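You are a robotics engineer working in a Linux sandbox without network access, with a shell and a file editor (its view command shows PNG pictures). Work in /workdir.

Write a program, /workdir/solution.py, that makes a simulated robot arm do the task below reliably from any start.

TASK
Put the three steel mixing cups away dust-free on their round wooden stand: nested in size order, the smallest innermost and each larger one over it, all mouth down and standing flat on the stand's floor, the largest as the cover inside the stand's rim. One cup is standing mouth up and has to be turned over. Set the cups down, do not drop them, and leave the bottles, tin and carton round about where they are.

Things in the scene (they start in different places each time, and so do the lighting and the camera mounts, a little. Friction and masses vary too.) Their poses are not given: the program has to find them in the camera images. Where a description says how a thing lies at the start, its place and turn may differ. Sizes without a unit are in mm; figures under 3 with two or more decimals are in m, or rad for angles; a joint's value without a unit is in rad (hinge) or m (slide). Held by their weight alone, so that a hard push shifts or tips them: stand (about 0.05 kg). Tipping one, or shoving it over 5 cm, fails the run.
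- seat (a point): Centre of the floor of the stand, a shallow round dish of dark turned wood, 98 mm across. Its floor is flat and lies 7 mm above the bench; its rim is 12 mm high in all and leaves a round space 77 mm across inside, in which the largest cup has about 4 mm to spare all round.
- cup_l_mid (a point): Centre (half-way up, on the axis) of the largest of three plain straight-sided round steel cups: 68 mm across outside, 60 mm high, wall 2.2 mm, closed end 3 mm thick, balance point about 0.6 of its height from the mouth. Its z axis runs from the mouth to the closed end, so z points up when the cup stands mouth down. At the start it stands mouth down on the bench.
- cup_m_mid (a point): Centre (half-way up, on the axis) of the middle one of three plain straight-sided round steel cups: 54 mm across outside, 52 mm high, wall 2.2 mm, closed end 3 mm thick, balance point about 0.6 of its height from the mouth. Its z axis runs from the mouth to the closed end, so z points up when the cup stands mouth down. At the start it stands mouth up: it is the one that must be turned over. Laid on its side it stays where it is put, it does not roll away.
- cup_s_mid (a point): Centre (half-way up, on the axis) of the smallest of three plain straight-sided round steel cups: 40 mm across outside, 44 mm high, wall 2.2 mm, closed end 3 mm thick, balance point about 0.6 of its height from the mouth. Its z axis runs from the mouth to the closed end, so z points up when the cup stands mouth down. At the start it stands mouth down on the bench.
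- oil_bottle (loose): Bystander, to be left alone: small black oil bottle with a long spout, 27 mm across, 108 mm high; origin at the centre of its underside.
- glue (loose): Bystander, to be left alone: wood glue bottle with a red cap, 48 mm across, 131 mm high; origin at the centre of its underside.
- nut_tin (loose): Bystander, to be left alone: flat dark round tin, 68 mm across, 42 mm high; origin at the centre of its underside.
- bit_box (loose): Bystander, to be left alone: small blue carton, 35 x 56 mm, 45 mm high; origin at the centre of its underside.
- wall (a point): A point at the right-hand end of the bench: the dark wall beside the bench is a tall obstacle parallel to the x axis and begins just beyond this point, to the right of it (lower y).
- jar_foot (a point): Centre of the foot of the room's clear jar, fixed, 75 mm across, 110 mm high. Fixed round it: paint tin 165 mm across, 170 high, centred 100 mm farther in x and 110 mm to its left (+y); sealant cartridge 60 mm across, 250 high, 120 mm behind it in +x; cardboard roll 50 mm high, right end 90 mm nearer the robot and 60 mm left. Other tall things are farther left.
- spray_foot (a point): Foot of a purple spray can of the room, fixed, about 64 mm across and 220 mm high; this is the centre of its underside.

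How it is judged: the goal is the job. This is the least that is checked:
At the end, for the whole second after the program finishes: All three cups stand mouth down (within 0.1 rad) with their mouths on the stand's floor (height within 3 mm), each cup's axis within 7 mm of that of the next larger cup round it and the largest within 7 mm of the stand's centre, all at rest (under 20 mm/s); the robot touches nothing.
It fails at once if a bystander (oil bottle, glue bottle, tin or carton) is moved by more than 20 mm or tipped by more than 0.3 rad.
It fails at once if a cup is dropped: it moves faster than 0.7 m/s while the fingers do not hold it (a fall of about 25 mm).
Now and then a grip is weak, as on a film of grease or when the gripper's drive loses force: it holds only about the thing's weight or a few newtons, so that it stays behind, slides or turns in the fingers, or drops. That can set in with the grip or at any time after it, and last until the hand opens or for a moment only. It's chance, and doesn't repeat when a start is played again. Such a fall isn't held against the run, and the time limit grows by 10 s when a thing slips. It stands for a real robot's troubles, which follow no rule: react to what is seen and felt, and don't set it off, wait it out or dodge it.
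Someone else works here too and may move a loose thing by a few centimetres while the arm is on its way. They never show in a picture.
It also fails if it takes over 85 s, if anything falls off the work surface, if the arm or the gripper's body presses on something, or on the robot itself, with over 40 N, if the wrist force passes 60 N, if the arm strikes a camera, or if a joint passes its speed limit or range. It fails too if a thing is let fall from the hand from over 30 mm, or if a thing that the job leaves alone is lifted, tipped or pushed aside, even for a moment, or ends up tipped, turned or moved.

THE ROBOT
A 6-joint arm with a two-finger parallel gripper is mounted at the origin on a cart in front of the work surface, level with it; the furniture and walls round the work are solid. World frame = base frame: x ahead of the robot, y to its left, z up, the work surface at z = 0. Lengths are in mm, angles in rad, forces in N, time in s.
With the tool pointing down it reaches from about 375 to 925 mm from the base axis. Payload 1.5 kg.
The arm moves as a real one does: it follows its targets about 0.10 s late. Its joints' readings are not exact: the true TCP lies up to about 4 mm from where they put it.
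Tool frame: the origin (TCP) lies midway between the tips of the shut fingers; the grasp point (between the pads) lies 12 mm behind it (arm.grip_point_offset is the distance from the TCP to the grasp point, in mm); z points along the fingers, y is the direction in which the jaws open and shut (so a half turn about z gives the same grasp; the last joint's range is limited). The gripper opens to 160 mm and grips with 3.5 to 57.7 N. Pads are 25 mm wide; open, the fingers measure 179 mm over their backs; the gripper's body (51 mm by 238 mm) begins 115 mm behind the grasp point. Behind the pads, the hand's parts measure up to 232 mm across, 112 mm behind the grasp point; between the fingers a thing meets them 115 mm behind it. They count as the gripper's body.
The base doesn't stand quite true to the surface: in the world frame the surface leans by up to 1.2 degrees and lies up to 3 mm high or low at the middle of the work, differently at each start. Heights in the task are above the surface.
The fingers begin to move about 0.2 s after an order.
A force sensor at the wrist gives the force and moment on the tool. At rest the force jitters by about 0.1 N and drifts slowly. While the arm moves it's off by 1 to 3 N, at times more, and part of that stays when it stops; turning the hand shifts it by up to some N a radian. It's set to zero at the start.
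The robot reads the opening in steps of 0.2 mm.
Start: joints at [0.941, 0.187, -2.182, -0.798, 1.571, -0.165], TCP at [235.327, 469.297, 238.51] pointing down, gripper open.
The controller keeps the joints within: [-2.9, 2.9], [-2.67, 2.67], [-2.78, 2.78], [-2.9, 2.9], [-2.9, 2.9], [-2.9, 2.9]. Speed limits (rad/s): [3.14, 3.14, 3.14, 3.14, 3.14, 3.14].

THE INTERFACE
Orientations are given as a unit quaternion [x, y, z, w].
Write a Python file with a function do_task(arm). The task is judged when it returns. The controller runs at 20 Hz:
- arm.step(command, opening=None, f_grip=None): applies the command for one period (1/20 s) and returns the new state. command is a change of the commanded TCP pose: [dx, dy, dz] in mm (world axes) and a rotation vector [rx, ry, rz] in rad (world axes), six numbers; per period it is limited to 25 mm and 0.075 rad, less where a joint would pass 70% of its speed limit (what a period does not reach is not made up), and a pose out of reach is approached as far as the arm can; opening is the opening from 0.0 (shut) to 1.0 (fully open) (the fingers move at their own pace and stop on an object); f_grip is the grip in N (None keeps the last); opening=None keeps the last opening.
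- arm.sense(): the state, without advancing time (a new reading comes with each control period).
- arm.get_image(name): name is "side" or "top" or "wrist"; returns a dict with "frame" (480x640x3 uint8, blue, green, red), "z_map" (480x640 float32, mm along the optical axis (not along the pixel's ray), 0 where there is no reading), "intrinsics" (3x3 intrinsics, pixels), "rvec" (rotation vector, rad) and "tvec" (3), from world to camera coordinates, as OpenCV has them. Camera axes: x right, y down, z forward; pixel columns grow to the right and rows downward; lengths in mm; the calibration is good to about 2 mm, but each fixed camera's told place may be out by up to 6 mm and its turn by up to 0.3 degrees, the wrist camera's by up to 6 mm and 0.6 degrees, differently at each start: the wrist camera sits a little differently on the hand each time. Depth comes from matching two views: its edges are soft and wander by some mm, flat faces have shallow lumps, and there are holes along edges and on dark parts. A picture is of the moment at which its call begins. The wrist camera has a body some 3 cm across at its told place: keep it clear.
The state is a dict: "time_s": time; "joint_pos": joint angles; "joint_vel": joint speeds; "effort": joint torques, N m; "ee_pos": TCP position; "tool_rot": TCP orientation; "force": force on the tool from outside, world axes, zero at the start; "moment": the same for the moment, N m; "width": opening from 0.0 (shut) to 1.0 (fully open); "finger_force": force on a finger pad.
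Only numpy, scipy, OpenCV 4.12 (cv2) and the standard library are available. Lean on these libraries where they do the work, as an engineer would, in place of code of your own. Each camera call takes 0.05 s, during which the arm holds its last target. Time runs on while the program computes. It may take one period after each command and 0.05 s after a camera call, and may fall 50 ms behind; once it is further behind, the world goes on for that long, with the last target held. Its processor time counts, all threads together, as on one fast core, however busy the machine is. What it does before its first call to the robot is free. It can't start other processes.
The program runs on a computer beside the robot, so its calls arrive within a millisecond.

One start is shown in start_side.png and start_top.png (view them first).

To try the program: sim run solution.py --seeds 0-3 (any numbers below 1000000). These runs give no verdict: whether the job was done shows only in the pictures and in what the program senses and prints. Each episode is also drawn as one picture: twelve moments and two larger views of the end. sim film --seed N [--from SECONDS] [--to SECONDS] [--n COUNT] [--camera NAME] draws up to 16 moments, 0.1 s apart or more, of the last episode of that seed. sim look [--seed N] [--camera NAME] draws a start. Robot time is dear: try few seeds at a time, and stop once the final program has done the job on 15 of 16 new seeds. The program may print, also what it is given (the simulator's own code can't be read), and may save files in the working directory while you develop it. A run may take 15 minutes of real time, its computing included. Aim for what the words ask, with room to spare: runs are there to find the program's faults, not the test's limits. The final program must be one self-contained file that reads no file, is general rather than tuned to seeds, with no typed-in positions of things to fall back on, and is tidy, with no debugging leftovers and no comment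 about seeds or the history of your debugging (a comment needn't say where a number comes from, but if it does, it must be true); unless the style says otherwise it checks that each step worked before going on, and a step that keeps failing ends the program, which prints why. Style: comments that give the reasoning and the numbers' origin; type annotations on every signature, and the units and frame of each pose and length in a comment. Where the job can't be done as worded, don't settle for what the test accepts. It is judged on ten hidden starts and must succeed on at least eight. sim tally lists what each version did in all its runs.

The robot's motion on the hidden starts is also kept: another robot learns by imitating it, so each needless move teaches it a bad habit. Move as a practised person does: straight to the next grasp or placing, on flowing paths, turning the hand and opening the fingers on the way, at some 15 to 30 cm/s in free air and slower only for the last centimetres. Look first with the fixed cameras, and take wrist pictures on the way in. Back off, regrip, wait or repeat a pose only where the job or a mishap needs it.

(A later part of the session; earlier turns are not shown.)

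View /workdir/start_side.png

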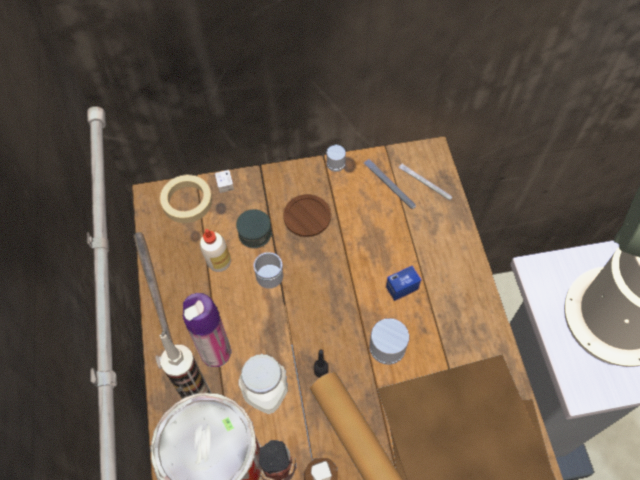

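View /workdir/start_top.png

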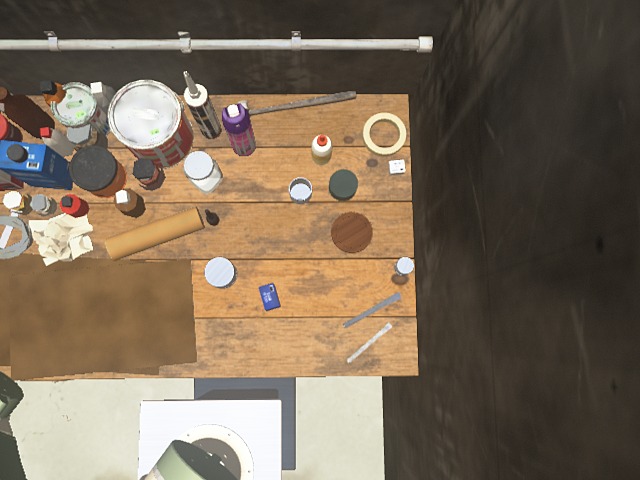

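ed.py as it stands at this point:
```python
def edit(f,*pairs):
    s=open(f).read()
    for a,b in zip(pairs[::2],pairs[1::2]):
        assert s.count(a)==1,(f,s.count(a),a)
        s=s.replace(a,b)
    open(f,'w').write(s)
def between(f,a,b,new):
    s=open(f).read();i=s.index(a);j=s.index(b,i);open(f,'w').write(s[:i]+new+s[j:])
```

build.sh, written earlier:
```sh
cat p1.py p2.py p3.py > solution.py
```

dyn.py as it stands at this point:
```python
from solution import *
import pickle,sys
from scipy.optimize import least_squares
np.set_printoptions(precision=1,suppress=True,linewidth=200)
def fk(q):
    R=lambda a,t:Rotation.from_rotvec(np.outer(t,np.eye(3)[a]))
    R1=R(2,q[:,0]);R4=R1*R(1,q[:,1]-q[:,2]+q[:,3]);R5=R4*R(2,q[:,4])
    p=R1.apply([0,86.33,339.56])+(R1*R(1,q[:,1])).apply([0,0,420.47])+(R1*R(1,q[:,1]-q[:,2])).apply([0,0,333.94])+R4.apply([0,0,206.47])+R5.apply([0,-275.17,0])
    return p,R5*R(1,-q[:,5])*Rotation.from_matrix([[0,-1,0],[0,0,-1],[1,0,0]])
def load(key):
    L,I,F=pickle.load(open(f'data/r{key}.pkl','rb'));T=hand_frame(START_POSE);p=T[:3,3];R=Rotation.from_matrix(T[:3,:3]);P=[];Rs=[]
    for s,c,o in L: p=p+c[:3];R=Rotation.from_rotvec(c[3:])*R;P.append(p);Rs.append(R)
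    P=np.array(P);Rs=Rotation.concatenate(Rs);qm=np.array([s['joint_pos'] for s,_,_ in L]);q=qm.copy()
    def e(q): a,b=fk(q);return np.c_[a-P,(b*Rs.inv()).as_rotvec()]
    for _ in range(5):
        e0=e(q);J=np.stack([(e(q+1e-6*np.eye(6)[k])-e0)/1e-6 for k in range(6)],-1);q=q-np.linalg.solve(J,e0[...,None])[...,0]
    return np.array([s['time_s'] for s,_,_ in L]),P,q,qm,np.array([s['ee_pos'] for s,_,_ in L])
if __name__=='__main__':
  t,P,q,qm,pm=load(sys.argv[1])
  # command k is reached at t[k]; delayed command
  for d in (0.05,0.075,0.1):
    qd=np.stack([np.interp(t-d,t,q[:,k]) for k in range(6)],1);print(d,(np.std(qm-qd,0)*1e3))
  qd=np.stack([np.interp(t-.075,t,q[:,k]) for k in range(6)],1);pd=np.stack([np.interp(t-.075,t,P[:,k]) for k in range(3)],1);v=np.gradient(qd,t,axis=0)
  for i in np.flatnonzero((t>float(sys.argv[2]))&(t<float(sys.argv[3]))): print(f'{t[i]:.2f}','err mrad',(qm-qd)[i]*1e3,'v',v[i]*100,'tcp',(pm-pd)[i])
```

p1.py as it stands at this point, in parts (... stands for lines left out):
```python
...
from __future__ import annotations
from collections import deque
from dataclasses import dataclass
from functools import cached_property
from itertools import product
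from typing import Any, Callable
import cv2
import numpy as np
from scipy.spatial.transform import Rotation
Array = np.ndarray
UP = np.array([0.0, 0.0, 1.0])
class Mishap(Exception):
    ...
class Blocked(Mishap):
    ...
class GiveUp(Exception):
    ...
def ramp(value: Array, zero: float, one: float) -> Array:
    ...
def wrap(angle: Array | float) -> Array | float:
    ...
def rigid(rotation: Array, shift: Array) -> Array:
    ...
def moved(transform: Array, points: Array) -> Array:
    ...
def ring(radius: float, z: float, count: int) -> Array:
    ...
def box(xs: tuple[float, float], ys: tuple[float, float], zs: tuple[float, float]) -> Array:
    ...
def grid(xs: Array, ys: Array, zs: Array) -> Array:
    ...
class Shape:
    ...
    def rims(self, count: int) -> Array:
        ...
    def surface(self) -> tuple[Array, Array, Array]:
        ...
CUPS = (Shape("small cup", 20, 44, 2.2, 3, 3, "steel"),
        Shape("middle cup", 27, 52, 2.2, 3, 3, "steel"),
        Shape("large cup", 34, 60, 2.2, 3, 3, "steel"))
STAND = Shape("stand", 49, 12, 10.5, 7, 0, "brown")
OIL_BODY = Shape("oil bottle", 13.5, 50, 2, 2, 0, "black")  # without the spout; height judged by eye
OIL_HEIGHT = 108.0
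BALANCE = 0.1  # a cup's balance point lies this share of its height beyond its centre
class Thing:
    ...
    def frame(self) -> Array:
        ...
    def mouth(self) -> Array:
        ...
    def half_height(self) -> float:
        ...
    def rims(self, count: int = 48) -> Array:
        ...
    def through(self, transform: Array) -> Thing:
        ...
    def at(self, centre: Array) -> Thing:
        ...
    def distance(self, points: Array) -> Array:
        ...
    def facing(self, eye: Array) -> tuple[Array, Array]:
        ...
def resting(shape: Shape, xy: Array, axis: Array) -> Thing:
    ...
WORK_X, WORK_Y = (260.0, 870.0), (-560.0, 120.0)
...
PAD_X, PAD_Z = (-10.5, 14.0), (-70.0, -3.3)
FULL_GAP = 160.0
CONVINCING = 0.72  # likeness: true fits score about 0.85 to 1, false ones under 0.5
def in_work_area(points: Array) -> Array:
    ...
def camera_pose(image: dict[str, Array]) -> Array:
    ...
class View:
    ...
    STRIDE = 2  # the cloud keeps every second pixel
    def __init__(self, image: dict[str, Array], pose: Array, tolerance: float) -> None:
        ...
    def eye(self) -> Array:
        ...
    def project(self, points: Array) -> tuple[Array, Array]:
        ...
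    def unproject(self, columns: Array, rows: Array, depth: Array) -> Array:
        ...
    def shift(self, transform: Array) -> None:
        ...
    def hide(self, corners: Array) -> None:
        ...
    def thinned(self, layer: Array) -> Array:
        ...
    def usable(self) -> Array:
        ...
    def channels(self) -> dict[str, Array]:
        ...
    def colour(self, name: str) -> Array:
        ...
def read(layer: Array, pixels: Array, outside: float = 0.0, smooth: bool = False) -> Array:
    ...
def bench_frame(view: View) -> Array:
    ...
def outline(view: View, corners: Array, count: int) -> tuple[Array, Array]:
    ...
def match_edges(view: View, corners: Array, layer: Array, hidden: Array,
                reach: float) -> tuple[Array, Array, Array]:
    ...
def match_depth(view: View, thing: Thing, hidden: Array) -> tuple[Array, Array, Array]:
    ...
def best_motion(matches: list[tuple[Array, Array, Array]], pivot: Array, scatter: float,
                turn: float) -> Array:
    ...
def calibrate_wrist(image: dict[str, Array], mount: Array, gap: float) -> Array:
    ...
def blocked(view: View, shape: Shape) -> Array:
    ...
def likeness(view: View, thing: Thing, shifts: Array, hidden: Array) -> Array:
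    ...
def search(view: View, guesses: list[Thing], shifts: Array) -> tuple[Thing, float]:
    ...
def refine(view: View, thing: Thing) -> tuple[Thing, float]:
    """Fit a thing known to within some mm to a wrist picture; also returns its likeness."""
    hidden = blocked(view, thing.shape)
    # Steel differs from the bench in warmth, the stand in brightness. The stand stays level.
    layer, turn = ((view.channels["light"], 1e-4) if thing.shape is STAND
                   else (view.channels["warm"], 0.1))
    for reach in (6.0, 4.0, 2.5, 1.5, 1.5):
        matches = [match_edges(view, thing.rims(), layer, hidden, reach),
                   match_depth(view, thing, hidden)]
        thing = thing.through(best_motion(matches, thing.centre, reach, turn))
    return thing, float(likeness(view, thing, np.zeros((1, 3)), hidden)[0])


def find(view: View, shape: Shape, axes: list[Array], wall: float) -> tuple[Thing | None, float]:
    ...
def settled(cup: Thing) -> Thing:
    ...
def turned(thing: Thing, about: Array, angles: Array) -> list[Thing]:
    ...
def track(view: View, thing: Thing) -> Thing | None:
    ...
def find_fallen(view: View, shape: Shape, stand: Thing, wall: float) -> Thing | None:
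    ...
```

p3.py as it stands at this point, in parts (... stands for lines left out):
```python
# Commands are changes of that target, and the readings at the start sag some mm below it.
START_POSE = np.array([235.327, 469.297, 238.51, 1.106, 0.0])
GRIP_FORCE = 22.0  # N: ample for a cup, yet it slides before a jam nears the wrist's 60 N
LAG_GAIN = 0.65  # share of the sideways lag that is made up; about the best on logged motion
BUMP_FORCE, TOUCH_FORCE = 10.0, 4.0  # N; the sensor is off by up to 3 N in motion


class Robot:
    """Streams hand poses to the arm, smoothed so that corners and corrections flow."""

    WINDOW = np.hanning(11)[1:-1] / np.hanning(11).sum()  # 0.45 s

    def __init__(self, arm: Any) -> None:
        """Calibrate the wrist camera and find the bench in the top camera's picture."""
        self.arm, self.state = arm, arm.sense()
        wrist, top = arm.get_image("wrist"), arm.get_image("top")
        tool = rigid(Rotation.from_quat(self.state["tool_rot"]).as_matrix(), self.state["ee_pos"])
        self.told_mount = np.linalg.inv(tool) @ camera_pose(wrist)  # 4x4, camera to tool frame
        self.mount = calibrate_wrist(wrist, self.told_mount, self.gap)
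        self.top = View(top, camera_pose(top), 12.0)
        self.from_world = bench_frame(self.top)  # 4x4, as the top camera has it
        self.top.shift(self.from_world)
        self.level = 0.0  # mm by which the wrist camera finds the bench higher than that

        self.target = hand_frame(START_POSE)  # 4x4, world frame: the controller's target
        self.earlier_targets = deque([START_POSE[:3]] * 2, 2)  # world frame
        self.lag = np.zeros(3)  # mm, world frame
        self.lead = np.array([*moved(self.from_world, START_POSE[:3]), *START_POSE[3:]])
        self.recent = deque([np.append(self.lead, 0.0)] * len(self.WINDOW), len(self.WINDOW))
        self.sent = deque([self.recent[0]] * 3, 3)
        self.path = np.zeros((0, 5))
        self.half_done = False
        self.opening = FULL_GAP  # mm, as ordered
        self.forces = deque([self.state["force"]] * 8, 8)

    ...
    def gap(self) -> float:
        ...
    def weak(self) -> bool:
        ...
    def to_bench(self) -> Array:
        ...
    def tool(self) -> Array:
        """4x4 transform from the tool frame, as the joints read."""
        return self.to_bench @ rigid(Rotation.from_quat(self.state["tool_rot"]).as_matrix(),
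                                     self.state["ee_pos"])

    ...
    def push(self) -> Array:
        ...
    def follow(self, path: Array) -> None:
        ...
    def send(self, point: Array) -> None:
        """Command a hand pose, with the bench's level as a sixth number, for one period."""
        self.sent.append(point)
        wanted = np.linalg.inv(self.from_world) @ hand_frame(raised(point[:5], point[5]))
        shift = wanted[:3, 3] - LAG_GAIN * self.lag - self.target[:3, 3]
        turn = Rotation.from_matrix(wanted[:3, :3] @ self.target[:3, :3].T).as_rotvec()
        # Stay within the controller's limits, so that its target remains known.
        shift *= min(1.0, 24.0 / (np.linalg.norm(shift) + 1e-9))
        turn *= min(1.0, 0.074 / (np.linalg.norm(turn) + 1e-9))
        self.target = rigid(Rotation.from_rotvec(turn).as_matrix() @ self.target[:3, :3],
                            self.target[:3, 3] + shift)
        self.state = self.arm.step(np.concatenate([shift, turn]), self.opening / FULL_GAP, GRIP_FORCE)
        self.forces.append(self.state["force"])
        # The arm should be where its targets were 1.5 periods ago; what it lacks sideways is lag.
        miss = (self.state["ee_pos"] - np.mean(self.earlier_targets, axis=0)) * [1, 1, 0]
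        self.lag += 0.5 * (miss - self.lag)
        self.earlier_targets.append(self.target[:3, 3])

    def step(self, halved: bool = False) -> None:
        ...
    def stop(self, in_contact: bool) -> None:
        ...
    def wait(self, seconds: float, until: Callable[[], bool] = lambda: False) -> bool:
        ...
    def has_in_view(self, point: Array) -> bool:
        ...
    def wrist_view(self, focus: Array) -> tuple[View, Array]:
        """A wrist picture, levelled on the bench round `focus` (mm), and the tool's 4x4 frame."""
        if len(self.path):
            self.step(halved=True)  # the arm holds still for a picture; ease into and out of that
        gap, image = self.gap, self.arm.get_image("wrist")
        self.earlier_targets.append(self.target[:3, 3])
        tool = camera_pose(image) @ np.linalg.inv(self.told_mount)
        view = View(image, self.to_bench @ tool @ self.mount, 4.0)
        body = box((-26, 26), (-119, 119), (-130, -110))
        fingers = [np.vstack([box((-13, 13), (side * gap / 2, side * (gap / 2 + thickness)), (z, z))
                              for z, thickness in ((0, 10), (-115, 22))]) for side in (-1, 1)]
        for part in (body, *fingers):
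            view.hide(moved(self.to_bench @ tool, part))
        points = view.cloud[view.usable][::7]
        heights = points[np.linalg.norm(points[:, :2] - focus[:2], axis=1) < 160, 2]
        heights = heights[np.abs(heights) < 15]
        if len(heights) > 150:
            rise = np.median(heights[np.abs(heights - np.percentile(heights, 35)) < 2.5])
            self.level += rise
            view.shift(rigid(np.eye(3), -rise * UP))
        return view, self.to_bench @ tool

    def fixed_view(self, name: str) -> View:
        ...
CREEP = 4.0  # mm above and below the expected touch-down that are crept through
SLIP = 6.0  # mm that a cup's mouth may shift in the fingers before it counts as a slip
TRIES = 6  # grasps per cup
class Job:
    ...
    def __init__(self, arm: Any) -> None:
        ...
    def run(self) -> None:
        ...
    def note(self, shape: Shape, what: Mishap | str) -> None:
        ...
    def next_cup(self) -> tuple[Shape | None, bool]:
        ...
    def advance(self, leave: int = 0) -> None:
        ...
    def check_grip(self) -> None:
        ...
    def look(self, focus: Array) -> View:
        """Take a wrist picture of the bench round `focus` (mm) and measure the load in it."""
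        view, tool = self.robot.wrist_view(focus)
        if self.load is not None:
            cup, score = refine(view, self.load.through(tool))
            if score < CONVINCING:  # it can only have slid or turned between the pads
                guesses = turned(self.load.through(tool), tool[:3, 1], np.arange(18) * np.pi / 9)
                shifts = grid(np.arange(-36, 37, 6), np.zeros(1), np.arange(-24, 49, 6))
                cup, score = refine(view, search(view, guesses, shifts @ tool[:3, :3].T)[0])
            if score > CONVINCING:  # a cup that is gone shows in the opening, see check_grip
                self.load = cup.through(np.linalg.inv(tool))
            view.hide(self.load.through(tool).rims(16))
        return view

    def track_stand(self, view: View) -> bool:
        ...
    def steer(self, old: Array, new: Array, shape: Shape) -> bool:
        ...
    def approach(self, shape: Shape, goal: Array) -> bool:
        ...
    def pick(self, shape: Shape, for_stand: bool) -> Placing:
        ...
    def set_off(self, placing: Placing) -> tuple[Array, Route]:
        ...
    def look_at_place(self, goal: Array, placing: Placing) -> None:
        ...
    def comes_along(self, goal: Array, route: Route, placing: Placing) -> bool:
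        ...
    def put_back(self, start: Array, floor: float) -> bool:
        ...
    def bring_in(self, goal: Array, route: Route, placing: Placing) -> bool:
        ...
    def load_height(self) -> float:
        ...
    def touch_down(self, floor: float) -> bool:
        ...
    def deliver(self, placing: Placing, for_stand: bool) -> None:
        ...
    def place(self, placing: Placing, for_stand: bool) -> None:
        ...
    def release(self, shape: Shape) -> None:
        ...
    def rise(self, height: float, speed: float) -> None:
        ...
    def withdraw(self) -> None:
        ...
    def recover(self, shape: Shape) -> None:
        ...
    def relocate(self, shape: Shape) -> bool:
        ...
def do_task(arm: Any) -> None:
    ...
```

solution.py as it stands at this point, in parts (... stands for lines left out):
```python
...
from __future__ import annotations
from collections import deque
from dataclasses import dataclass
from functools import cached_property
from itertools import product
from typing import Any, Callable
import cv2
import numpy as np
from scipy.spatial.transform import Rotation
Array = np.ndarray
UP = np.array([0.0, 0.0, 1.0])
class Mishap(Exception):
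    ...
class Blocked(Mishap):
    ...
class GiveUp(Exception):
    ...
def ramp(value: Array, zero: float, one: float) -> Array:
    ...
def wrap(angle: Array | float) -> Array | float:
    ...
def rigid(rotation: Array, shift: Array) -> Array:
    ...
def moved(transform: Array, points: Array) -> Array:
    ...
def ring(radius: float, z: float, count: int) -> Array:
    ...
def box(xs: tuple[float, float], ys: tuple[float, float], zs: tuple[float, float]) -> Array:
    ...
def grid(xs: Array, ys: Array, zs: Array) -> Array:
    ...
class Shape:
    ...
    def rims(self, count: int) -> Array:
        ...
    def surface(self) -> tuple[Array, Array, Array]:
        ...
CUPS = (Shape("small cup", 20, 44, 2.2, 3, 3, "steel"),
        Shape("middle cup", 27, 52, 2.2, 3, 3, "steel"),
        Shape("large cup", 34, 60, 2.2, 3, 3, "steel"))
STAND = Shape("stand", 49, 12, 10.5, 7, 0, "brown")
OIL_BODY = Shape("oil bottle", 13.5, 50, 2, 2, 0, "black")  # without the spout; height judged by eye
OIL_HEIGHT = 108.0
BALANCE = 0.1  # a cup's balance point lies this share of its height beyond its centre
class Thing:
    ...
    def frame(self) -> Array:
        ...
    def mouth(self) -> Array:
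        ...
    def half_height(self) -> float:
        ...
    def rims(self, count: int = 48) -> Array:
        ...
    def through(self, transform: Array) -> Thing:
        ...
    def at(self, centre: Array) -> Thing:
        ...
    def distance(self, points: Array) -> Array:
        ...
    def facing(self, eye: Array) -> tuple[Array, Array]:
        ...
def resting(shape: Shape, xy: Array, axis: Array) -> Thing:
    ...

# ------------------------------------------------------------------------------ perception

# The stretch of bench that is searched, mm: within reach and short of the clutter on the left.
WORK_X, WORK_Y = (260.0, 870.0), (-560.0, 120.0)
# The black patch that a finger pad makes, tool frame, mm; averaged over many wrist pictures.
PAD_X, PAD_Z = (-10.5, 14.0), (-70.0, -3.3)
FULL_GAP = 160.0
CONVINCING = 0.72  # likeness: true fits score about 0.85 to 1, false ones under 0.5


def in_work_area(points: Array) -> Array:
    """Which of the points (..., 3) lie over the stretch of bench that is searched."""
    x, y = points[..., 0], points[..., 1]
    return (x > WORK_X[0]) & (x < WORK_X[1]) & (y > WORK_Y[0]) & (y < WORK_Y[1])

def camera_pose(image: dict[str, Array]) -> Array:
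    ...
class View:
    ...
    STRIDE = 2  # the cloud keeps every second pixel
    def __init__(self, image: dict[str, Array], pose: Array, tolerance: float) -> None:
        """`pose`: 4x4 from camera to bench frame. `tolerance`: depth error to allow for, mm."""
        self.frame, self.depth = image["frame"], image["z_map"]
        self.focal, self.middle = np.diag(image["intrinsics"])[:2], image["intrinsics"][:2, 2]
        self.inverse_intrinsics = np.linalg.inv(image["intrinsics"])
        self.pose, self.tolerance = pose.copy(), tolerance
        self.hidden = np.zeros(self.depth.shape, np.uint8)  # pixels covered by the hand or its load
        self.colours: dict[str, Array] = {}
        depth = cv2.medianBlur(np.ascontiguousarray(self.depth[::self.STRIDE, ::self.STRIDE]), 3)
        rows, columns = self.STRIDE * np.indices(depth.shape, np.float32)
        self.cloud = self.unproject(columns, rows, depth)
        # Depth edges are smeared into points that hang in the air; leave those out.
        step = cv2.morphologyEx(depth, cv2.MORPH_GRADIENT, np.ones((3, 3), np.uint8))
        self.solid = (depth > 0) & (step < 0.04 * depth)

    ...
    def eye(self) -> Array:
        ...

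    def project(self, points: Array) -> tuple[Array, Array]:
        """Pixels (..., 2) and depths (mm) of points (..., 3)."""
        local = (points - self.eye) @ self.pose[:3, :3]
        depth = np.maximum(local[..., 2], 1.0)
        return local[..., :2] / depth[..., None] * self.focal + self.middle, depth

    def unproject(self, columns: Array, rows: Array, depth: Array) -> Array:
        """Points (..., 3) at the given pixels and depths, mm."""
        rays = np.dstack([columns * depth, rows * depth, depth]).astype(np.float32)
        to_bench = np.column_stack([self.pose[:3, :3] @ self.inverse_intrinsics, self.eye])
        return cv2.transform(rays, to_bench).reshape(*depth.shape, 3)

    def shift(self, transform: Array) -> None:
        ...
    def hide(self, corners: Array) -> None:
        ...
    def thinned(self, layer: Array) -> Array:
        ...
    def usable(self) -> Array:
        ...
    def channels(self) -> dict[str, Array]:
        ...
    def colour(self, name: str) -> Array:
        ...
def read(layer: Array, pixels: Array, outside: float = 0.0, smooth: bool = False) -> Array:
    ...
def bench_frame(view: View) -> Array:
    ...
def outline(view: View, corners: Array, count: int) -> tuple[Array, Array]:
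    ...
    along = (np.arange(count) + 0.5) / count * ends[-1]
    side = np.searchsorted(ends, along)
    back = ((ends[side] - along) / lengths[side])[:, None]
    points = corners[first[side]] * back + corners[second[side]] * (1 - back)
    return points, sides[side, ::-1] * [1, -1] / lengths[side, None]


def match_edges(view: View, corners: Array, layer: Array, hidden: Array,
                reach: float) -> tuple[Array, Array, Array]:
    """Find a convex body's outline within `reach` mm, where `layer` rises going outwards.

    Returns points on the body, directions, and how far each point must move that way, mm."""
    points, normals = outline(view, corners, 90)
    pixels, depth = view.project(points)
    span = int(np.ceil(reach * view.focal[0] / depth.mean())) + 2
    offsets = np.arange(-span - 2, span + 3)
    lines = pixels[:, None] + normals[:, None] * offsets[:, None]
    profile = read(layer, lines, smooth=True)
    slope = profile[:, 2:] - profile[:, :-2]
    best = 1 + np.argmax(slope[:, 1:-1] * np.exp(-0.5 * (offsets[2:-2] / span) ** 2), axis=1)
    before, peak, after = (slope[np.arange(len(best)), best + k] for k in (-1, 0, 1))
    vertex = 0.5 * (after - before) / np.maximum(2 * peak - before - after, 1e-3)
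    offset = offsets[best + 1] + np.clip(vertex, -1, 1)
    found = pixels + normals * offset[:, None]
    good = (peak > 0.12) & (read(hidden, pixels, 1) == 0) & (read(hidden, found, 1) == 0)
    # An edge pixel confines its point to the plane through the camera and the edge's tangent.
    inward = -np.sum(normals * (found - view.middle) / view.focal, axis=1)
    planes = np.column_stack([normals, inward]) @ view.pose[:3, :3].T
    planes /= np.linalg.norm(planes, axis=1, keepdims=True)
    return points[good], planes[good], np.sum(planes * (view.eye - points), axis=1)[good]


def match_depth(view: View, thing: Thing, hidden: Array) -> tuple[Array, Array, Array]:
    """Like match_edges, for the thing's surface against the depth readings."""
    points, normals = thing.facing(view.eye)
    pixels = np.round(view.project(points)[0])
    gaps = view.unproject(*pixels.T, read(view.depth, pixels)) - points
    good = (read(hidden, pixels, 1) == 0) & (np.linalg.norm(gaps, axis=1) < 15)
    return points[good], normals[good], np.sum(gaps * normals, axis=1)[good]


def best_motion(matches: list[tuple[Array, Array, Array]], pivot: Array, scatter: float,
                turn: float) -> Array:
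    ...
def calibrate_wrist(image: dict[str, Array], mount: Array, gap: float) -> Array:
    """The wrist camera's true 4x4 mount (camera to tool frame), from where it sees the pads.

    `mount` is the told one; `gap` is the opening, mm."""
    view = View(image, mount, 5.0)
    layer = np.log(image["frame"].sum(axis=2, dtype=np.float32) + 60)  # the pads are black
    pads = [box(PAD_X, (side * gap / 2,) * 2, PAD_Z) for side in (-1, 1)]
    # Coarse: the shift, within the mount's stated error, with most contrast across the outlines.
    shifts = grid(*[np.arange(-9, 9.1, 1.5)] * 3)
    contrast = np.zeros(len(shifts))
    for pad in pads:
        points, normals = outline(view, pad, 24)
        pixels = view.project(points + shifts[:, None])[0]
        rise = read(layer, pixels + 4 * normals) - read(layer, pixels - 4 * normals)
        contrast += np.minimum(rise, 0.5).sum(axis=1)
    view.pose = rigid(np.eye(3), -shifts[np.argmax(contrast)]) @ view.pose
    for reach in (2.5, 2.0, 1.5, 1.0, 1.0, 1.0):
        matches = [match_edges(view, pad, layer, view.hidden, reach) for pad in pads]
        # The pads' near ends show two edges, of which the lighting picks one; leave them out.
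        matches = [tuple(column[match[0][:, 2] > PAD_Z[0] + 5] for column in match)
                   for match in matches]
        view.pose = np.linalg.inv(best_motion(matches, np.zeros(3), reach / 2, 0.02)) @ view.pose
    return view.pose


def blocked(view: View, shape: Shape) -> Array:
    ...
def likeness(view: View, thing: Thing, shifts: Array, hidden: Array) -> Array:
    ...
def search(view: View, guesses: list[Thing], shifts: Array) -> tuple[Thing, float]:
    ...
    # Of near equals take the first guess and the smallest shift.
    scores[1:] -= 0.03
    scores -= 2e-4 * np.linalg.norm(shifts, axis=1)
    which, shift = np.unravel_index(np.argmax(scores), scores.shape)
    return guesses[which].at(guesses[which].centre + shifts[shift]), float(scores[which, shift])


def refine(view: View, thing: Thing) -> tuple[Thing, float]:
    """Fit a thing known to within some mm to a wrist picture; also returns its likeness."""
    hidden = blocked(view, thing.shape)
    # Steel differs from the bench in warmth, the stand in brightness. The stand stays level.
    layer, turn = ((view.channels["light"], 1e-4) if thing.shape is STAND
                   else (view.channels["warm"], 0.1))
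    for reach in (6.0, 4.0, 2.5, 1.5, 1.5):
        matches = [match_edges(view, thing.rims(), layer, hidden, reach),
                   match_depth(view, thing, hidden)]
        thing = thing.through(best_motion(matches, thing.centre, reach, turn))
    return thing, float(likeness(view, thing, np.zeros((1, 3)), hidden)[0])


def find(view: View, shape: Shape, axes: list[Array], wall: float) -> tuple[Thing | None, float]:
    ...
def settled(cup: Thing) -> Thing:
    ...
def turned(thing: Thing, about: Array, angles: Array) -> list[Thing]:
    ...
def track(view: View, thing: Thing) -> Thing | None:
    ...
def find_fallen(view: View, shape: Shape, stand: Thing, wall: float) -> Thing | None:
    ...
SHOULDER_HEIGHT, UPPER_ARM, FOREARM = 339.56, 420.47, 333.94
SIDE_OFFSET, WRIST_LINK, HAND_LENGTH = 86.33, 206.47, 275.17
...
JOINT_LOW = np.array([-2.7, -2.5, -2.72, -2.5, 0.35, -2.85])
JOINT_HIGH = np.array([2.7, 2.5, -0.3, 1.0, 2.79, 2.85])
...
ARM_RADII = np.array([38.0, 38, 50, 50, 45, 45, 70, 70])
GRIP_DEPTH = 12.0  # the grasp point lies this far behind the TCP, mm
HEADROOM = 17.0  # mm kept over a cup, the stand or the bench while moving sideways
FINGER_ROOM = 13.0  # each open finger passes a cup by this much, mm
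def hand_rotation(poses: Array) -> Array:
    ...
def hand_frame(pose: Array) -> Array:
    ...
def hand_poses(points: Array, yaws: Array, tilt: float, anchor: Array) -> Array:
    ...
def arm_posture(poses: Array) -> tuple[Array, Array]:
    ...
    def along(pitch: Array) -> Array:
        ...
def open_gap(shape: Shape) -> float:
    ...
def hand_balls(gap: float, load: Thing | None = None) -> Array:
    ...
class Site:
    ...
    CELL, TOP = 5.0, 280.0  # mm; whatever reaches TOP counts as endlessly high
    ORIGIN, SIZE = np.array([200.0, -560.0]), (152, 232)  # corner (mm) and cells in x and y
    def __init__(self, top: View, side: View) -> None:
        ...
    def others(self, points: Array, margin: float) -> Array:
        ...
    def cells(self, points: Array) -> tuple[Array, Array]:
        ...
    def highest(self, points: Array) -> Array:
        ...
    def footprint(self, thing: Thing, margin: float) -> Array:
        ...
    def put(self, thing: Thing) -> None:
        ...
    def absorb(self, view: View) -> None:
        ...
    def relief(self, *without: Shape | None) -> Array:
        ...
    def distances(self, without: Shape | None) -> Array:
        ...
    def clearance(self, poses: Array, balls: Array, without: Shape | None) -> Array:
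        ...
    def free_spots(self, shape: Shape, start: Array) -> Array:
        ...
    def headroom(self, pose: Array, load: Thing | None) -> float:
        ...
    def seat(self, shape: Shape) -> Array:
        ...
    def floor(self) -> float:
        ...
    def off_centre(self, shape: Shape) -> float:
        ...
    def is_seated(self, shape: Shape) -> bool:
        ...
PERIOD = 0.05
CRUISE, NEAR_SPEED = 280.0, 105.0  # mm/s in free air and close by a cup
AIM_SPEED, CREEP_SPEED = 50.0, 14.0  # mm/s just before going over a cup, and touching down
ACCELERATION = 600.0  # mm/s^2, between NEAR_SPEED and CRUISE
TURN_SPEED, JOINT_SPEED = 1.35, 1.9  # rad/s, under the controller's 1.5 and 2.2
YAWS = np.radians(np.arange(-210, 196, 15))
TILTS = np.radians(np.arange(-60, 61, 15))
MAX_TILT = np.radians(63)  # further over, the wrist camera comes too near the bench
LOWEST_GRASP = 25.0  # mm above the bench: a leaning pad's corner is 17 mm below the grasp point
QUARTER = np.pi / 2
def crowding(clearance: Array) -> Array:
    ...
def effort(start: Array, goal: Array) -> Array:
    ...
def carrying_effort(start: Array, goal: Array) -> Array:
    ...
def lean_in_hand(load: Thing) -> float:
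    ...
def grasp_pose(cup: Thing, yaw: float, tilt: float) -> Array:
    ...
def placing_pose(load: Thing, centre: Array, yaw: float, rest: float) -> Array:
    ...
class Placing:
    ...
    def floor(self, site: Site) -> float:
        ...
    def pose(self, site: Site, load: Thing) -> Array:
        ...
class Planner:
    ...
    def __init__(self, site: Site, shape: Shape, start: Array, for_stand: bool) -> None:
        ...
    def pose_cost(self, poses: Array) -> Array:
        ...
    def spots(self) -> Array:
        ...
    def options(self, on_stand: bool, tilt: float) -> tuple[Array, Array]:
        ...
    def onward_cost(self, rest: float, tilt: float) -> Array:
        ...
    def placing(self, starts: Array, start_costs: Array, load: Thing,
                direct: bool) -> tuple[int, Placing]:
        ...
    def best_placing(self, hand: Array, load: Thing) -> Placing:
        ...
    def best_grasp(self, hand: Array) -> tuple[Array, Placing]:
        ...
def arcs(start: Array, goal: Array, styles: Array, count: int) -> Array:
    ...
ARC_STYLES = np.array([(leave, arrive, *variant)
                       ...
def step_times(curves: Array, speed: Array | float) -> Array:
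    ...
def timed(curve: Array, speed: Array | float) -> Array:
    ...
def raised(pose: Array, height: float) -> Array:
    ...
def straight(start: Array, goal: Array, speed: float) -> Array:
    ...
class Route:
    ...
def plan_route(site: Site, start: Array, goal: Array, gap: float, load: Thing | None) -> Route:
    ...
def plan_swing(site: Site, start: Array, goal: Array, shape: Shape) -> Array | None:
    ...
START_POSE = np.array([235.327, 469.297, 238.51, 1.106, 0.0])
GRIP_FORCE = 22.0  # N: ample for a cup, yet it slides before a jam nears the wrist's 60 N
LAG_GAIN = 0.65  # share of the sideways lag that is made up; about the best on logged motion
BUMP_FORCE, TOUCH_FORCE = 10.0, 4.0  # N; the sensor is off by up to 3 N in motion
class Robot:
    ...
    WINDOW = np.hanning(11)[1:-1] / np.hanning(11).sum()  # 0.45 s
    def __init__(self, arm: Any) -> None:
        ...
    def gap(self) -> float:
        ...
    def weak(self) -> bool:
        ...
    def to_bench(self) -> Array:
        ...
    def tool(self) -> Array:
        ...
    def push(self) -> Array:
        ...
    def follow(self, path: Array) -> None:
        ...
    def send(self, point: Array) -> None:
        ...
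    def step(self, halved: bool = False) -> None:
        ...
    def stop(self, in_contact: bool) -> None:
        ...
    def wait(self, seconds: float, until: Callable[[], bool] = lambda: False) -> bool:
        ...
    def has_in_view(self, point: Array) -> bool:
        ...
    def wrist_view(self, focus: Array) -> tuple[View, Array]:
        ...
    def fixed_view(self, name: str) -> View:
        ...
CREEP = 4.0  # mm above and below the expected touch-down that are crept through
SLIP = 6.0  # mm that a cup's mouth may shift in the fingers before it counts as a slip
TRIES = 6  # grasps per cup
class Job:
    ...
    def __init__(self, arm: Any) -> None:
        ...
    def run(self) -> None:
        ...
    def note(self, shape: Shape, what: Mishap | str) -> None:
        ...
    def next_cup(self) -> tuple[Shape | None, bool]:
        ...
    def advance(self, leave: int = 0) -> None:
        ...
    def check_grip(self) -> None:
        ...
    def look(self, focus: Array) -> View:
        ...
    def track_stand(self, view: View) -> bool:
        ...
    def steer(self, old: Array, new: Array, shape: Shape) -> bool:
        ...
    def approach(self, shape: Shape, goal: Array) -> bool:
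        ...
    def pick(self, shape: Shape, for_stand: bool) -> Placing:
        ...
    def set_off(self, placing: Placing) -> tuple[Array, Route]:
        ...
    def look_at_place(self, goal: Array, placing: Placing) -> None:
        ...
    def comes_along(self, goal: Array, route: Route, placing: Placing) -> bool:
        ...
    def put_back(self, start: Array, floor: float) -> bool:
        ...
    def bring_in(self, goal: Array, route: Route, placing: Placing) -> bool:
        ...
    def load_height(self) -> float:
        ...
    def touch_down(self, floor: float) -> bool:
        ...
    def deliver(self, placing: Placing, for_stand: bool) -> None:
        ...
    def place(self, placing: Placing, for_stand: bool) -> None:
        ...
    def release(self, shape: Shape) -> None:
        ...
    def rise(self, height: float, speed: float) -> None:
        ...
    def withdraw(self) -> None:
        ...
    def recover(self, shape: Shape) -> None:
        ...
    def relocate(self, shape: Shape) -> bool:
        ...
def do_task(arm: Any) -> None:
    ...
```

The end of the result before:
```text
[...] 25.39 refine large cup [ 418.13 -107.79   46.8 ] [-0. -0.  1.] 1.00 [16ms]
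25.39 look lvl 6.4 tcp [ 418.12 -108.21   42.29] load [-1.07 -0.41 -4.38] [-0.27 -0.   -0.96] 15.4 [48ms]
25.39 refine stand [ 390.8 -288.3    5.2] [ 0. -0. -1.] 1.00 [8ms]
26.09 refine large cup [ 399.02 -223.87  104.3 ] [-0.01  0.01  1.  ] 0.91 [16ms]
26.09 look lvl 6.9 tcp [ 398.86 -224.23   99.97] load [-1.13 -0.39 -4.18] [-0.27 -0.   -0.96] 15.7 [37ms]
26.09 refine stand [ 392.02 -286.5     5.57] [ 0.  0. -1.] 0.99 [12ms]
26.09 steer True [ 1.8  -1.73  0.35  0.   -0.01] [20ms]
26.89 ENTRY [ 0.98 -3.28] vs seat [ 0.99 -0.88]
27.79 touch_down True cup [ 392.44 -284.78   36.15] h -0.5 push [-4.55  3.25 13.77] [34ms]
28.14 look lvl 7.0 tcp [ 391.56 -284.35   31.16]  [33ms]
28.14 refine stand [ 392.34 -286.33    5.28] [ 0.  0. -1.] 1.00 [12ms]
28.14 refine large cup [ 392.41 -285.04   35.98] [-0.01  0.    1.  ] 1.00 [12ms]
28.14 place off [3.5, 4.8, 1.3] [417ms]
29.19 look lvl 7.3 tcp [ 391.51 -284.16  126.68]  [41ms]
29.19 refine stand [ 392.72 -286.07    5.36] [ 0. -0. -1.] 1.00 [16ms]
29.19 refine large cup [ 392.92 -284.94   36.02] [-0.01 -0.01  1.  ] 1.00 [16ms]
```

```bash
cd /workdir && python3 - <<'E'
from ed import *
edit('p1.py',
'''        self.hidden = np.zeros(self.depth.shape, np.uint8)  # pixels covered by the hand or its load
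''','''        self.travel = np.eye(4)  # 4x4, from the camera's frame to its frame one LONGEST_EXPOSURE ago
        self.hidden = np.zeros(self.depth.shape, np.uint8)  # pixels covered by the hand or its load
''',
'''    def unproject(self''','''    def smear(self, points: Array) -> Array:
        """The most that still points (n, 3; mm) can have moved during the exposure, pixels."""
        earlier = moved(self.pose @ self.travel @ np.linalg.inv(self.pose), points)
        return self.project(points)[0] - self.project(earlier)[0]

    def unproject(self''',
'''FULL_GAP = 160.0
''','''FULL_GAP = 160.0
LONGEST_EXPOSURE = 0.025  # s; the streaks in wrist pictures gave up to about 0.02
''',
'''    points, normals = thing.facing(view.eye)
    pixels = np.round''','''    points, normals = thing.facing(view.eye)
    if len(points) == 0:
        return points, normals, np.zeros(0)
    pixels = np.round''')
between('p1.py','def match_edges','    found = pixels + normals','''def match_edges(view: View, corners: Array, layer: Array, hidden: Array, reach: float,
                carried: bool) -> tuple[Array, Array, Array]:
    """Find a convex body's outline within `reach` mm, where `layer` rises going outwards. A body
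    that is `carried` moves with the camera and so stays sharp.

    Returns points on the body, directions, and how far each point must move that way, mm."""
    points, normals = outline(view, corners, 90)
    pixels, depth = view.project(points)
    span = int(np.ceil(reach * view.focal[0] / depth.mean())) + 2
    smear = np.sum(view.smear(points) * normals, axis=1) * (not carried)
    flank = 3 + int(min(np.abs(smear).max(), 20))
    offsets = np.arange(-span - 2 * flank, span + 2 * flank + 1)
    profile = read(layer, pixels[:, None] + normals[:, None] * offsets[:, None], smooth=True)
    slope = np.gradient(profile, axis=1)
    likely = np.exp(-0.5 * (offsets / (span + np.abs(smear[:, None]) / 2)) ** 2)
    best = flank + np.argmax((slope * likely)[:, flank:-flank], axis=1)
    rows = np.arange(len(best))[:, None]
    peak = np.maximum(slope[rows, best[:, None]], 1e-6)
    # How far the slope stays above half its peak on either side gives the edge's middle and width.
    inner, outer = (np.minimum.accumulate(ramp(slope[rows, best[:, None] + side * np.arange(1, flank + 1)]
                                               / peak, 0.2, 0.8), axis=1).sum(axis=1) for side in (-1, 1))
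    width = inner + 1 + outer
    # Motion draws an edge out behind it, so the edge of the picture's moment is at the front.
    streak = np.sqrt(np.maximum(width ** 2 - SHARP_EDGE ** 2, 0))
    offset = offsets[best] + (outer - inner + np.clip(smear, -streak, streak)) / 2
''')
edit('p1.py','good = (peak > 0.12) &','good = (peak[:, 0] * width > 0.14) &',
'LONGEST_EXPOSURE = ','SHARP_EDGE = 2.5  # pixels: the width of an edge in a picture taken at rest\nLONGEST_EXPOSURE = ',
'match_edges(view, pad, layer, view.hidden, reach)','match_edges(view, pad, layer, view.hidden, reach, True)',
'def refine(view: View, thing: Thing) ->','def refine(view: View, thing: Thing, carried: bool = False) ->',
'match_edges(view, thing.rims(), layer, hidden, reach)','match_edges(view, thing.rims(), layer, hidden, reach, carried)')
E
cp solution.py old.py; sh build.sh
cat > t10.py <<'E'
# moving-picture fits, old against new, relative to the next picture at rest
import solution as N, old as O, pickle,glob,sys,numpy as np
from scipy.spatial.transform import Rotation as R
np.set_printoptions(precision=1,suppress=True,linewidth=200)
def toolof(s): return N.rigid(R.from_quat(s['tool_rot']).as_matrix(),s['ee_pos'])
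res=[]
for key in sys.argv[1:]:
  L,I,fits=pickle.load(open(f'data/r{key}.pkl','rb'))
  T=np.array([l[0]['time_s'] for l in L]);mount=np.linalg.inv(toolof(I[0][1]))@N.camera_pose(I[0][2])
  rows=[]
  for i,pose,rims,score in fits:
    n,st,im=I[i]
    if n!='wrist' or score<.6: continue
    a,b,c=rims[:48].mean(0),rims[48:96].mean(0),rims[96:].mean(0);h=np.linalg.norm(c-a)
    k=int(np.argmin([abs(s.height-h) for s in (*N.CUPS,N.STAND)]));cen=(a+c)/2;ax=(c-a)/h
    j=np.searchsorted(T,st['time_s']-1e-6);p,q=L[j-1][0],L[j][0]
    carried=k<3 and abs(q['width']*160-2*N.CUPS[k].radius)<3
    if carried: continue
    share=N.LONGEST_EXPOSURE/(q['time_s']-p['time_s'])
    tr=np.linalg.inv(toolof(p)@mount)@toolof(q)@mount
    tr=N.rigid(R.from_rotvec(R.from_matrix(tr[:3,:3]).as_rotvec()*share).as_matrix(),tr[:3,3]*share)
    out=[]
    for M in (O,N):
      v=M.View(im,pose,4.);v.travel=tr;gap=q['width']*160;tool=pose@np.linalg.inv(mount)
      for side in(-1,1): v.hide(N.moved(tool,np.vstack([N.box((-17,17),(side*(gap/2-4),side*(gap/2+t+4)),(z,z)) for z,t in((4,10),(-115,22))])))
      t,s=M.refine(v,M.Thing((*M.CUPS,M.STAND)[k],cen,ax));out.append((t.centre,s))
    rows.append((st['time_s'],k,np.linalg.norm(v.smear(cen[None])),out,q['ee_pos']))
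  for m,(t,k,sm,out,e) in enumerate(rows):
    if sm<3: continue
    nx=[r for r in rows[m+1:] if r[1]==k and r[2]<1.5 and r[0]<t+3 and np.linalg.norm(r[3][1][0]-out[1][0])<10]
    if nx:
      r=nx[0];d=[(out[z][0]-r[3][z][0]) for z in(0,1)];res.append([np.linalg.norm(x[:2]) for x in d])
      print(key,f'{t:.1f} k{k} smear {sm:.1f}',d[0],d[1],f'{out[0][1]:.2f} {out[1][1]:.2f} rest',r[3][1][0]-r[3][0][0])
res=np.array(res);print(np.sqrt((res**2).mean(0)),res.max(0))
E
K="1603278 1579865 1624165 1593693 1606441 1615505 1577226 1542203 1599851 1614136 1611705 1559103 1567777"; echo $K > keys; python3 t10.py $K
```

```text
1603278 5.1 k3 smear 5.3 [1.1 1.1 0.5] [1.2 1.1 0.5] 0.98 0.98 rest [-0.  -0.  -0.1]
1603278 5.8 k3 smear 10.7 [-0.1  0.1 -0.1] [-0.1  0.1  0. ] 1.00 1.00 rest [-0.  -0.  -0.1]
1603278 25.8 k3 smear 4.5 [1.6 0.9 0.7] [1.6 0.9 0.8] 1.00 1.00 rest [-0. -0.  0.]
1603278 26.5 k3 smear 9.6 [0.2 0.5 0.1] [0.2 0.5 0.1] 1.00 1.00 rest [-0. -0.  0.]
1579865 7.0 k3 smear 10.4 [ 0.2  0.  -0.3] [ 0.2  0.  -0.3] 0.93 0.93 rest [-0.  0.  0.]
1579865 27.6 k3 smear 5.1 [-1.   0.  -0.5] [-1.   0.  -0.5] 1.00 1.00 rest [ 0. -0. -0.]
1579865 28.2 k3 smear 9.9 [ 0.4  0.  -0.3] [ 0.4  0.  -0.2] 0.88 0.88 rest [ 0. -0. -0.]
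1624165 4.2 k3 smear 5.4 [ 1.3 -0.3  0.5] [ 1.2 -0.2  0.4] 0.86 0.86 rest [ 0. -0.  0.]
1624165 5.3 k3 smear 8.0 [ 0.9 -0.1  0.1] [0.6 0.2 0.1] 1.00 0.96 rest [ 0. -0.  0.]
1624165 19.5 k2 smear 8.0 [-1.4 -0.1 -0. ] [-0.5 -0.3 -0. ] 1.00 1.00 rest [-0.  0. -0.]
1624165 19.8 k2 smear 3.3 [-1.1 -0.3 -0.1] [-0.8 -0.  -0.1] 1.00 1.00 rest [-0.  0. -0.]
1624165 22.6 k3 smear 3.6 [0.9 0.7 0.1] [0.9 0.7 0.1] 0.90 0.89 rest [ 0. -0. -0.]
1624165 23.5 k3 smear 6.0 [1.1 0.2 0.1] [0.8 0.1 0.2] 0.96 0.96 rest [ 0. -0. -0.]
1593693 4.1 k3 smear 5.1 [ 0.9 -0.1  1. ] [ 0.9 -0.1  0.9] 0.99 0.99 rest [0. 0. 0.]
1593693 4.6 k3 smear 11.9 [0.4 0.6 0.4] [0.4 0.5 0.4] 0.94 0.94 rest [0. 0. 0.]
1593693 18.1 k2 smear 12.3 [ 0.3 -0.5 -0.4] [ 0.3 -0.5 -0.4] 0.99 0.99 rest [ 0.  0. -0.]
1593693 19.8 k3 smear 6.5 [0.6 0.7 0.5] [0.6 0.7 0.5] 0.91 0.91 rest [-0.  0.  0.]
1593693 20.5 k3 smear 9.9 [ 0.   0.5 -0.2] [ 0.   0.5 -0.2] 0.97 0.97 rest [-0.  0.  0.]
1606441 6.3 k3 smear 9.6 [ 0.4 -0.2 -0.4] [ 0.5 -0.3 -0.4] 1.00 1.00 rest [-0.  0. -0.]
1606441 17.3 k3 smear 5.7 [ 0.3  1.1 -0.4] [ 0.3  1.2 -0.4] 0.97 0.97 rest [-0. -0.  0.]
1606441 22.9 k3 smear 10.1 [ 0.1 -0.2  0. ] [ 0.1 -0.3 -0.1] 1.00 1.00 rest [-0. -0.  0.]
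1615505 8.3 k3 smear 10.6 [0.5 0.7 0.3] [0.5 0.7 0.3] 0.96 0.96 rest [ 0. -0. -0.]
1615505 21.3 k3 smear 3.3 [ 0.6 -2.  -0.2] [ 0.5 -2.  -0.2] 0.90 0.90 rest [ 0. -0.  0.]
1615505 22.3 k3 smear 4.2 [1.1 0.8 0. ] [1.1 0.8 0. ] 0.98 0.98 rest [ 0. -0.  0.]
1615505 27.3 k3 smear 7.0 [1.  0.2 0.5] [1.1 0.1 0.6] 0.84 0.84 rest [-0.   0.  -0.1]
1615505 28.0 k3 smear 11.2 [ 1.2  0.6 -0. ] [ 1.2  0.6 -0. ] 0.95 0.95 rest [-0.   0.  -0.1]
1577226 4.6 k3 smear 5.1 [ 0.1 -0.3  0.1] [ 0.2 -0.2  0.2] 0.94 0.94 rest [-0. -0. -0.]
1577226 5.1 k3 smear 11.7 [0.  0.7 0.4] [0.1 0.8 0.4] 0.92 0.92 rest [-0. -0. -0.]
1577226 21.6 k3 smear 10.1 [ 0.8  0.6 -0.1] [0.9 0.7 0. ] 0.96 0.95 rest [ 0. -0. -0.]
1542203 6.3 k3 smear 11.6 [-0.  -0.4 -0.1] [-0.1 -0.5 -0.1] 0.98 0.98 rest [ 0. -0.  0.]
1542203 20.3 k2 smear 5.9 [-0.1 -0.5 -0.2] [-0.  -0.6  0.3] 1.00 0.99 rest [-0.  -0.  -0.1]
1542203 24.5 k3 smear 4.1 [-0.1  0.4  0.2] [-0.1  0.6  0.3] 0.91 0.91 rest [ 0. -0.  0.]
1542203 25.1 k3 smear 9.4 [ 0.3  0.7 -0.1] [ 0.2  0.7 -0.1] 0.94 0.94 rest [ 0. -0.  0.]
1599851 5.4 k3 smear 9.2 [ 0.1 -0.4  0.1] [0.3 0.2 0.1] 0.91 0.91 rest [ 0. -0. -0.]
1599851 16.2 k3 smear 4.5 [ 0.8  0.2 -0. ] [ 1.   0.2 -0. ] 0.96 0.96 rest [-0.  0. -0.]
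1599851 22.4 k3 smear 5.6 [ 0.1 -1.2 -0.8] [ 0.2 -1.  -0.7] 0.94 0.94 rest [-0.  0.  0.]
1599851 23.0 k3 smear 9.7 [ 0.  -0.8 -0.2] [ 0.3 -0.1 -0.4] 0.98 1.00 rest [-0.  0.  0.]
1614136 4.8 k3 smear 3.2 [-0.2 -0.1  0.3] [-0.2 -0.2  0.2] 1.00 1.00 rest [0. 0. 0.]
1614136 5.2 k3 smear 10.8 [0.2 0.8 0.1] [-0.1 -0.1  0.1] 1.00 1.00 rest [0. 0. 0.]
1614136 21.0 k3 smear 4.1 [-1.8  0.7 -0.3] [-1.7  0.7 -0.3] 0.45 0.45 rest [ 0.  0. -0.]
1614136 21.0 k3 smear 4.1 [-1.8  0.7 -0.3] [-1.7  0.7 -0.3] 0.45 0.45 rest [ 0.  0. -0.]
1614136 21.6 k3 smear 9.7 [-0.8  0.5 -0. ] [-0.1 -0.  -0.2] 1.00 1.00 rest [ 0.  0. -0.]
1611705 3.7 k0 smear 7.1 [ 0.2  0.4 -0.2] [0.2 0.7 0. ] 1.00 1.00 rest [ 0.  0. -0.]
1611705 8.6 k3 smear 8.8 [ 0.5  0.2 -0.1] [ 0.4  0.2 -0.1] 0.95 0.95 rest [ 0.  -0.  -0.1]
1559103 4.1 k0 smear 6.4 [-0.2 -0.5 -0.2] [-0.4  1.1  0.1] 0.95 1.00 rest [-0. -0. -0.]
1559103 7.7 k3 smear 4.7 [-1.9  0.1 -0.2] [-1.4 -0.1 -0.5] 1.00 1.00 rest [0. 0. 0.]
1559103 8.4 k3 smear 11.4 [-2.2  2.2  0.1] [ 0.2 -0.7  0. ] 0.97 0.85 rest [0. 0. 0.]
1559103 11.5 k1 smear 9.4 [2.5 3.5 0.2] [0.5 0.7 1. ] 0.67 0.94 rest [-0.  0.  0.]
1559103 11.5 k1 smear 9.4 [2.5 3.4 0.4] [0.5 0.7 1. ] 0.67 0.94 rest [-0.  0.  0.]
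1559103 20.2 k3 smear 6.9 [-0.9 -1.8 -0.4] [0.6 0.1 0.1] 1.00 0.99 rest [ 0. -0. -0.]
1559103 25.4 k3 smear 5.3 [-1.5 -1.9  0. ] [-0.4 -0.  -0.2] 1.00 1.00 rest [-0. -0.  0.]
1559103 26.1 k3 smear 9.7 [-0.4 -0.2  0.2] [0.6 0.5 0.4] 0.99 0.95 rest [-0. -0.  0.]
1567777 5.9 k3 smear 13.5 [-0.5 -0.7 -0.2] [-0.5 -0.7 -0.2] 0.97 0.97 rest [ 0. -0.  0.]
1567777 22.0 k3 smear 10.0 [ 0.3  0.2 -0. ] [ 0.4  0.1 -0.2] 1.00 1.00 rest [-0.   0.   0.1]
[1.4 0.9] [4.3 2.1]
```

```bash
cd /workdir && python3 - <<'E'
from ed import *
between('p1.py','    def smear(self','    def unproject','''    def streak(self, points: Array) -> Array:
        """How far back (mm) still points (..., 3) can be drawn out by the camera's motion."""
        return moved(self.pose @ self.travel @ np.linalg.inv(self.pose), points) - points

''')
edit('p1.py','''    smear = np.sum(view.smear(points) * normals, axis=1) * (not carried)
''','''    smear = np.sum((pixels - view.project(points + view.streak(points))[0]) * normals, axis=1)
    smear *= not carried
''',
'''    return thing, float(likeness(view, thing, np.zeros((1, 3)), hidden)[0])''',
'''    return thing, float(likeness(view, thing, np.outer([0, 0.35], view.streak(thing.centre)), hidden).max())''')
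edit('p3.py','''        self.arm, self.state = arm, arm.sense()
''','''        self.arm = arm
        self.state = self.previous_state = arm.sense()
''',
'''        tool = rigid(Rotation.from_quat(self.state["tool_rot"]).as_matrix(), self.state["ee_pos"])
        self.told_mount = np.linalg.inv(tool) @ camera_pose(wrist)  # 4x4, camera to tool frame
''','''        # 4x4 transforms from the camera to the tool frame.
        self.told_mount = np.linalg.inv(tool_pose(self.state)) @ camera_pose(wrist)
''',
'''        return self.to_bench @ rigid(Rotation.from_quat(self.state["tool_rot"]).as_matrix(),
                                     self.state["ee_pos"])
''','''        return self.to_bench @ tool_pose(self.state)
''',
'''class Robot:
''','''def tool_pose(state: dict[str, Any]) -> Array:
    """4x4 transform from the tool to the world frame, as the joints read."""
    return rigid(Rotation.from_quat(state["tool_rot"]).as_matrix(), state["ee_pos"])


class Robot:
''',
'''        self.state = self.arm.step(''','''        self.previous_state = self.state
        self.state = self.arm.step(''',
'''        body = box((-26''','''        last = np.linalg.inv(tool_pose(self.previous_state) @ self.mount) @ tool_pose(self.state) @ self.mount
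        share = LONGEST_EXPOSURE / (self.state["time_s"] - self.previous_state["time_s"])
        view.travel = rigid((Rotation.from_matrix(last[:3, :3]) ** share).as_matrix(), share * last[:3, 3])
        body = box((-26''',
'refine(view, self.load.through(tool))','refine(view, self.load.through(tool), carried=True)',
'''refine(view, search(view, guesses, shifts @ tool[:3, :3].T)[0])''','''refine(view, search(view, guesses, shifts @ tool[:3, :3].T)[0], carried=True)''')
E
sh build.sh; python3 -c "import scipy;print(scipy.__version__)"; sed -i 's/v.smear(cen\[None\])/v.streak(cen)*1.6/' t10.py; python3 t10.py 1559103 1599851 1624165
```

```text
1.16.1
1559103 4.1 k0 smear 8.3 [-0.2 -0.5 -0.2] [-0.4  1.1  0.1] 0.95 1.00 rest [-0. -0. -0.]
1559103 7.7 k3 smear 4.3 [-1.9  0.1 -0.2] [-1.4 -0.1 -0.5] 1.00 1.00 rest [0. 0. 0.]
1559103 8.4 k3 smear 10.5 [-2.2  2.2  0.1] [ 0.2 -0.7  0. ] 0.97 1.00 rest [0. 0. 0.]
1559103 11.5 k1 smear 10.8 [2.5 3.5 0.2] [0.5 0.7 1. ] 0.67 0.94 rest [-0.  0.  0.]
1559103 11.5 k1 smear 10.8 [2.5 3.4 0.4] [0.5 0.7 1. ] 0.67 0.94 rest [-0.  0.  0.]
1559103 20.2 k3 smear 7.9 [-0.9 -1.8 -0.4] [0.6 0.1 0.1] 1.00 0.99 rest [ 0. -0. -0.]
1559103 25.4 k3 smear 4.9 [-1.5 -1.9  0. ] [-0.4 -0.  -0.2] 1.00 1.00 rest [-0. -0.  0.]
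1559103 26.1 k3 smear 10.2 [-0.4 -0.2  0.2] [0.6 0.5 0.4] 0.99 0.98 rest [-0. -0.  0.]
1599851 5.4 k3 smear 10.9 [ 0.1 -0.4  0.1] [0.3 0.2 0.1] 0.91 0.91 rest [ 0. -0. -0.]
1599851 16.2 k3 smear 7.6 [ 0.8  0.2 -0. ] [ 1.   0.2 -0. ] 0.96 0.96 rest [-0.  0. -0.]
1599851 22.4 k3 smear 4.9 [ 0.1 -1.2 -0.8] [ 0.2 -1.  -0.7] 0.94 0.95 rest [-0.  0.  0.]
1599851 23.0 k3 smear 10.7 [ 0.  -0.8 -0.2] [ 0.3 -0.1 -0.4] 0.98 1.00 rest [-0.  0.  0.]
1624165 4.2 k3 smear 5.1 [ 1.3 -0.3  0.5] [ 1.2 -0.2  0.4] 0.86 0.86 rest [ 0. -0.  0.]
1624165 5.3 k3 smear 10.9 [ 0.9 -0.1  0.1] [0.6 0.2 0.1] 1.00 0.96 rest [ 0. -0.  0.]
1624165 19.5 k2 smear 8.0 [-1.4 -0.1 -0. ] [-0.5 -0.3 -0. ] 1.00 1.00 rest [-0.  0. -0.]
1624165 19.8 k2 smear 5.3 [-1.1 -0.3 -0.1] [-0.8 -0.  -0.1] 1.00 1.00 rest [-0.  0. -0.]
1624165 22.6 k3 smear 5.2 [0.9 0.7 0.1] [0.9 0.7 0.1] 0.90 0.94 rest [ 0. -0. -0.]
1624165 23.5 k3 smear 10.3 [1.1 0.2 0.1] [0.8 0.1 0.2] 0.96 0.96 rest [ 0. -0. -0.]
[2.  0.9] [4.3 1.4]
```

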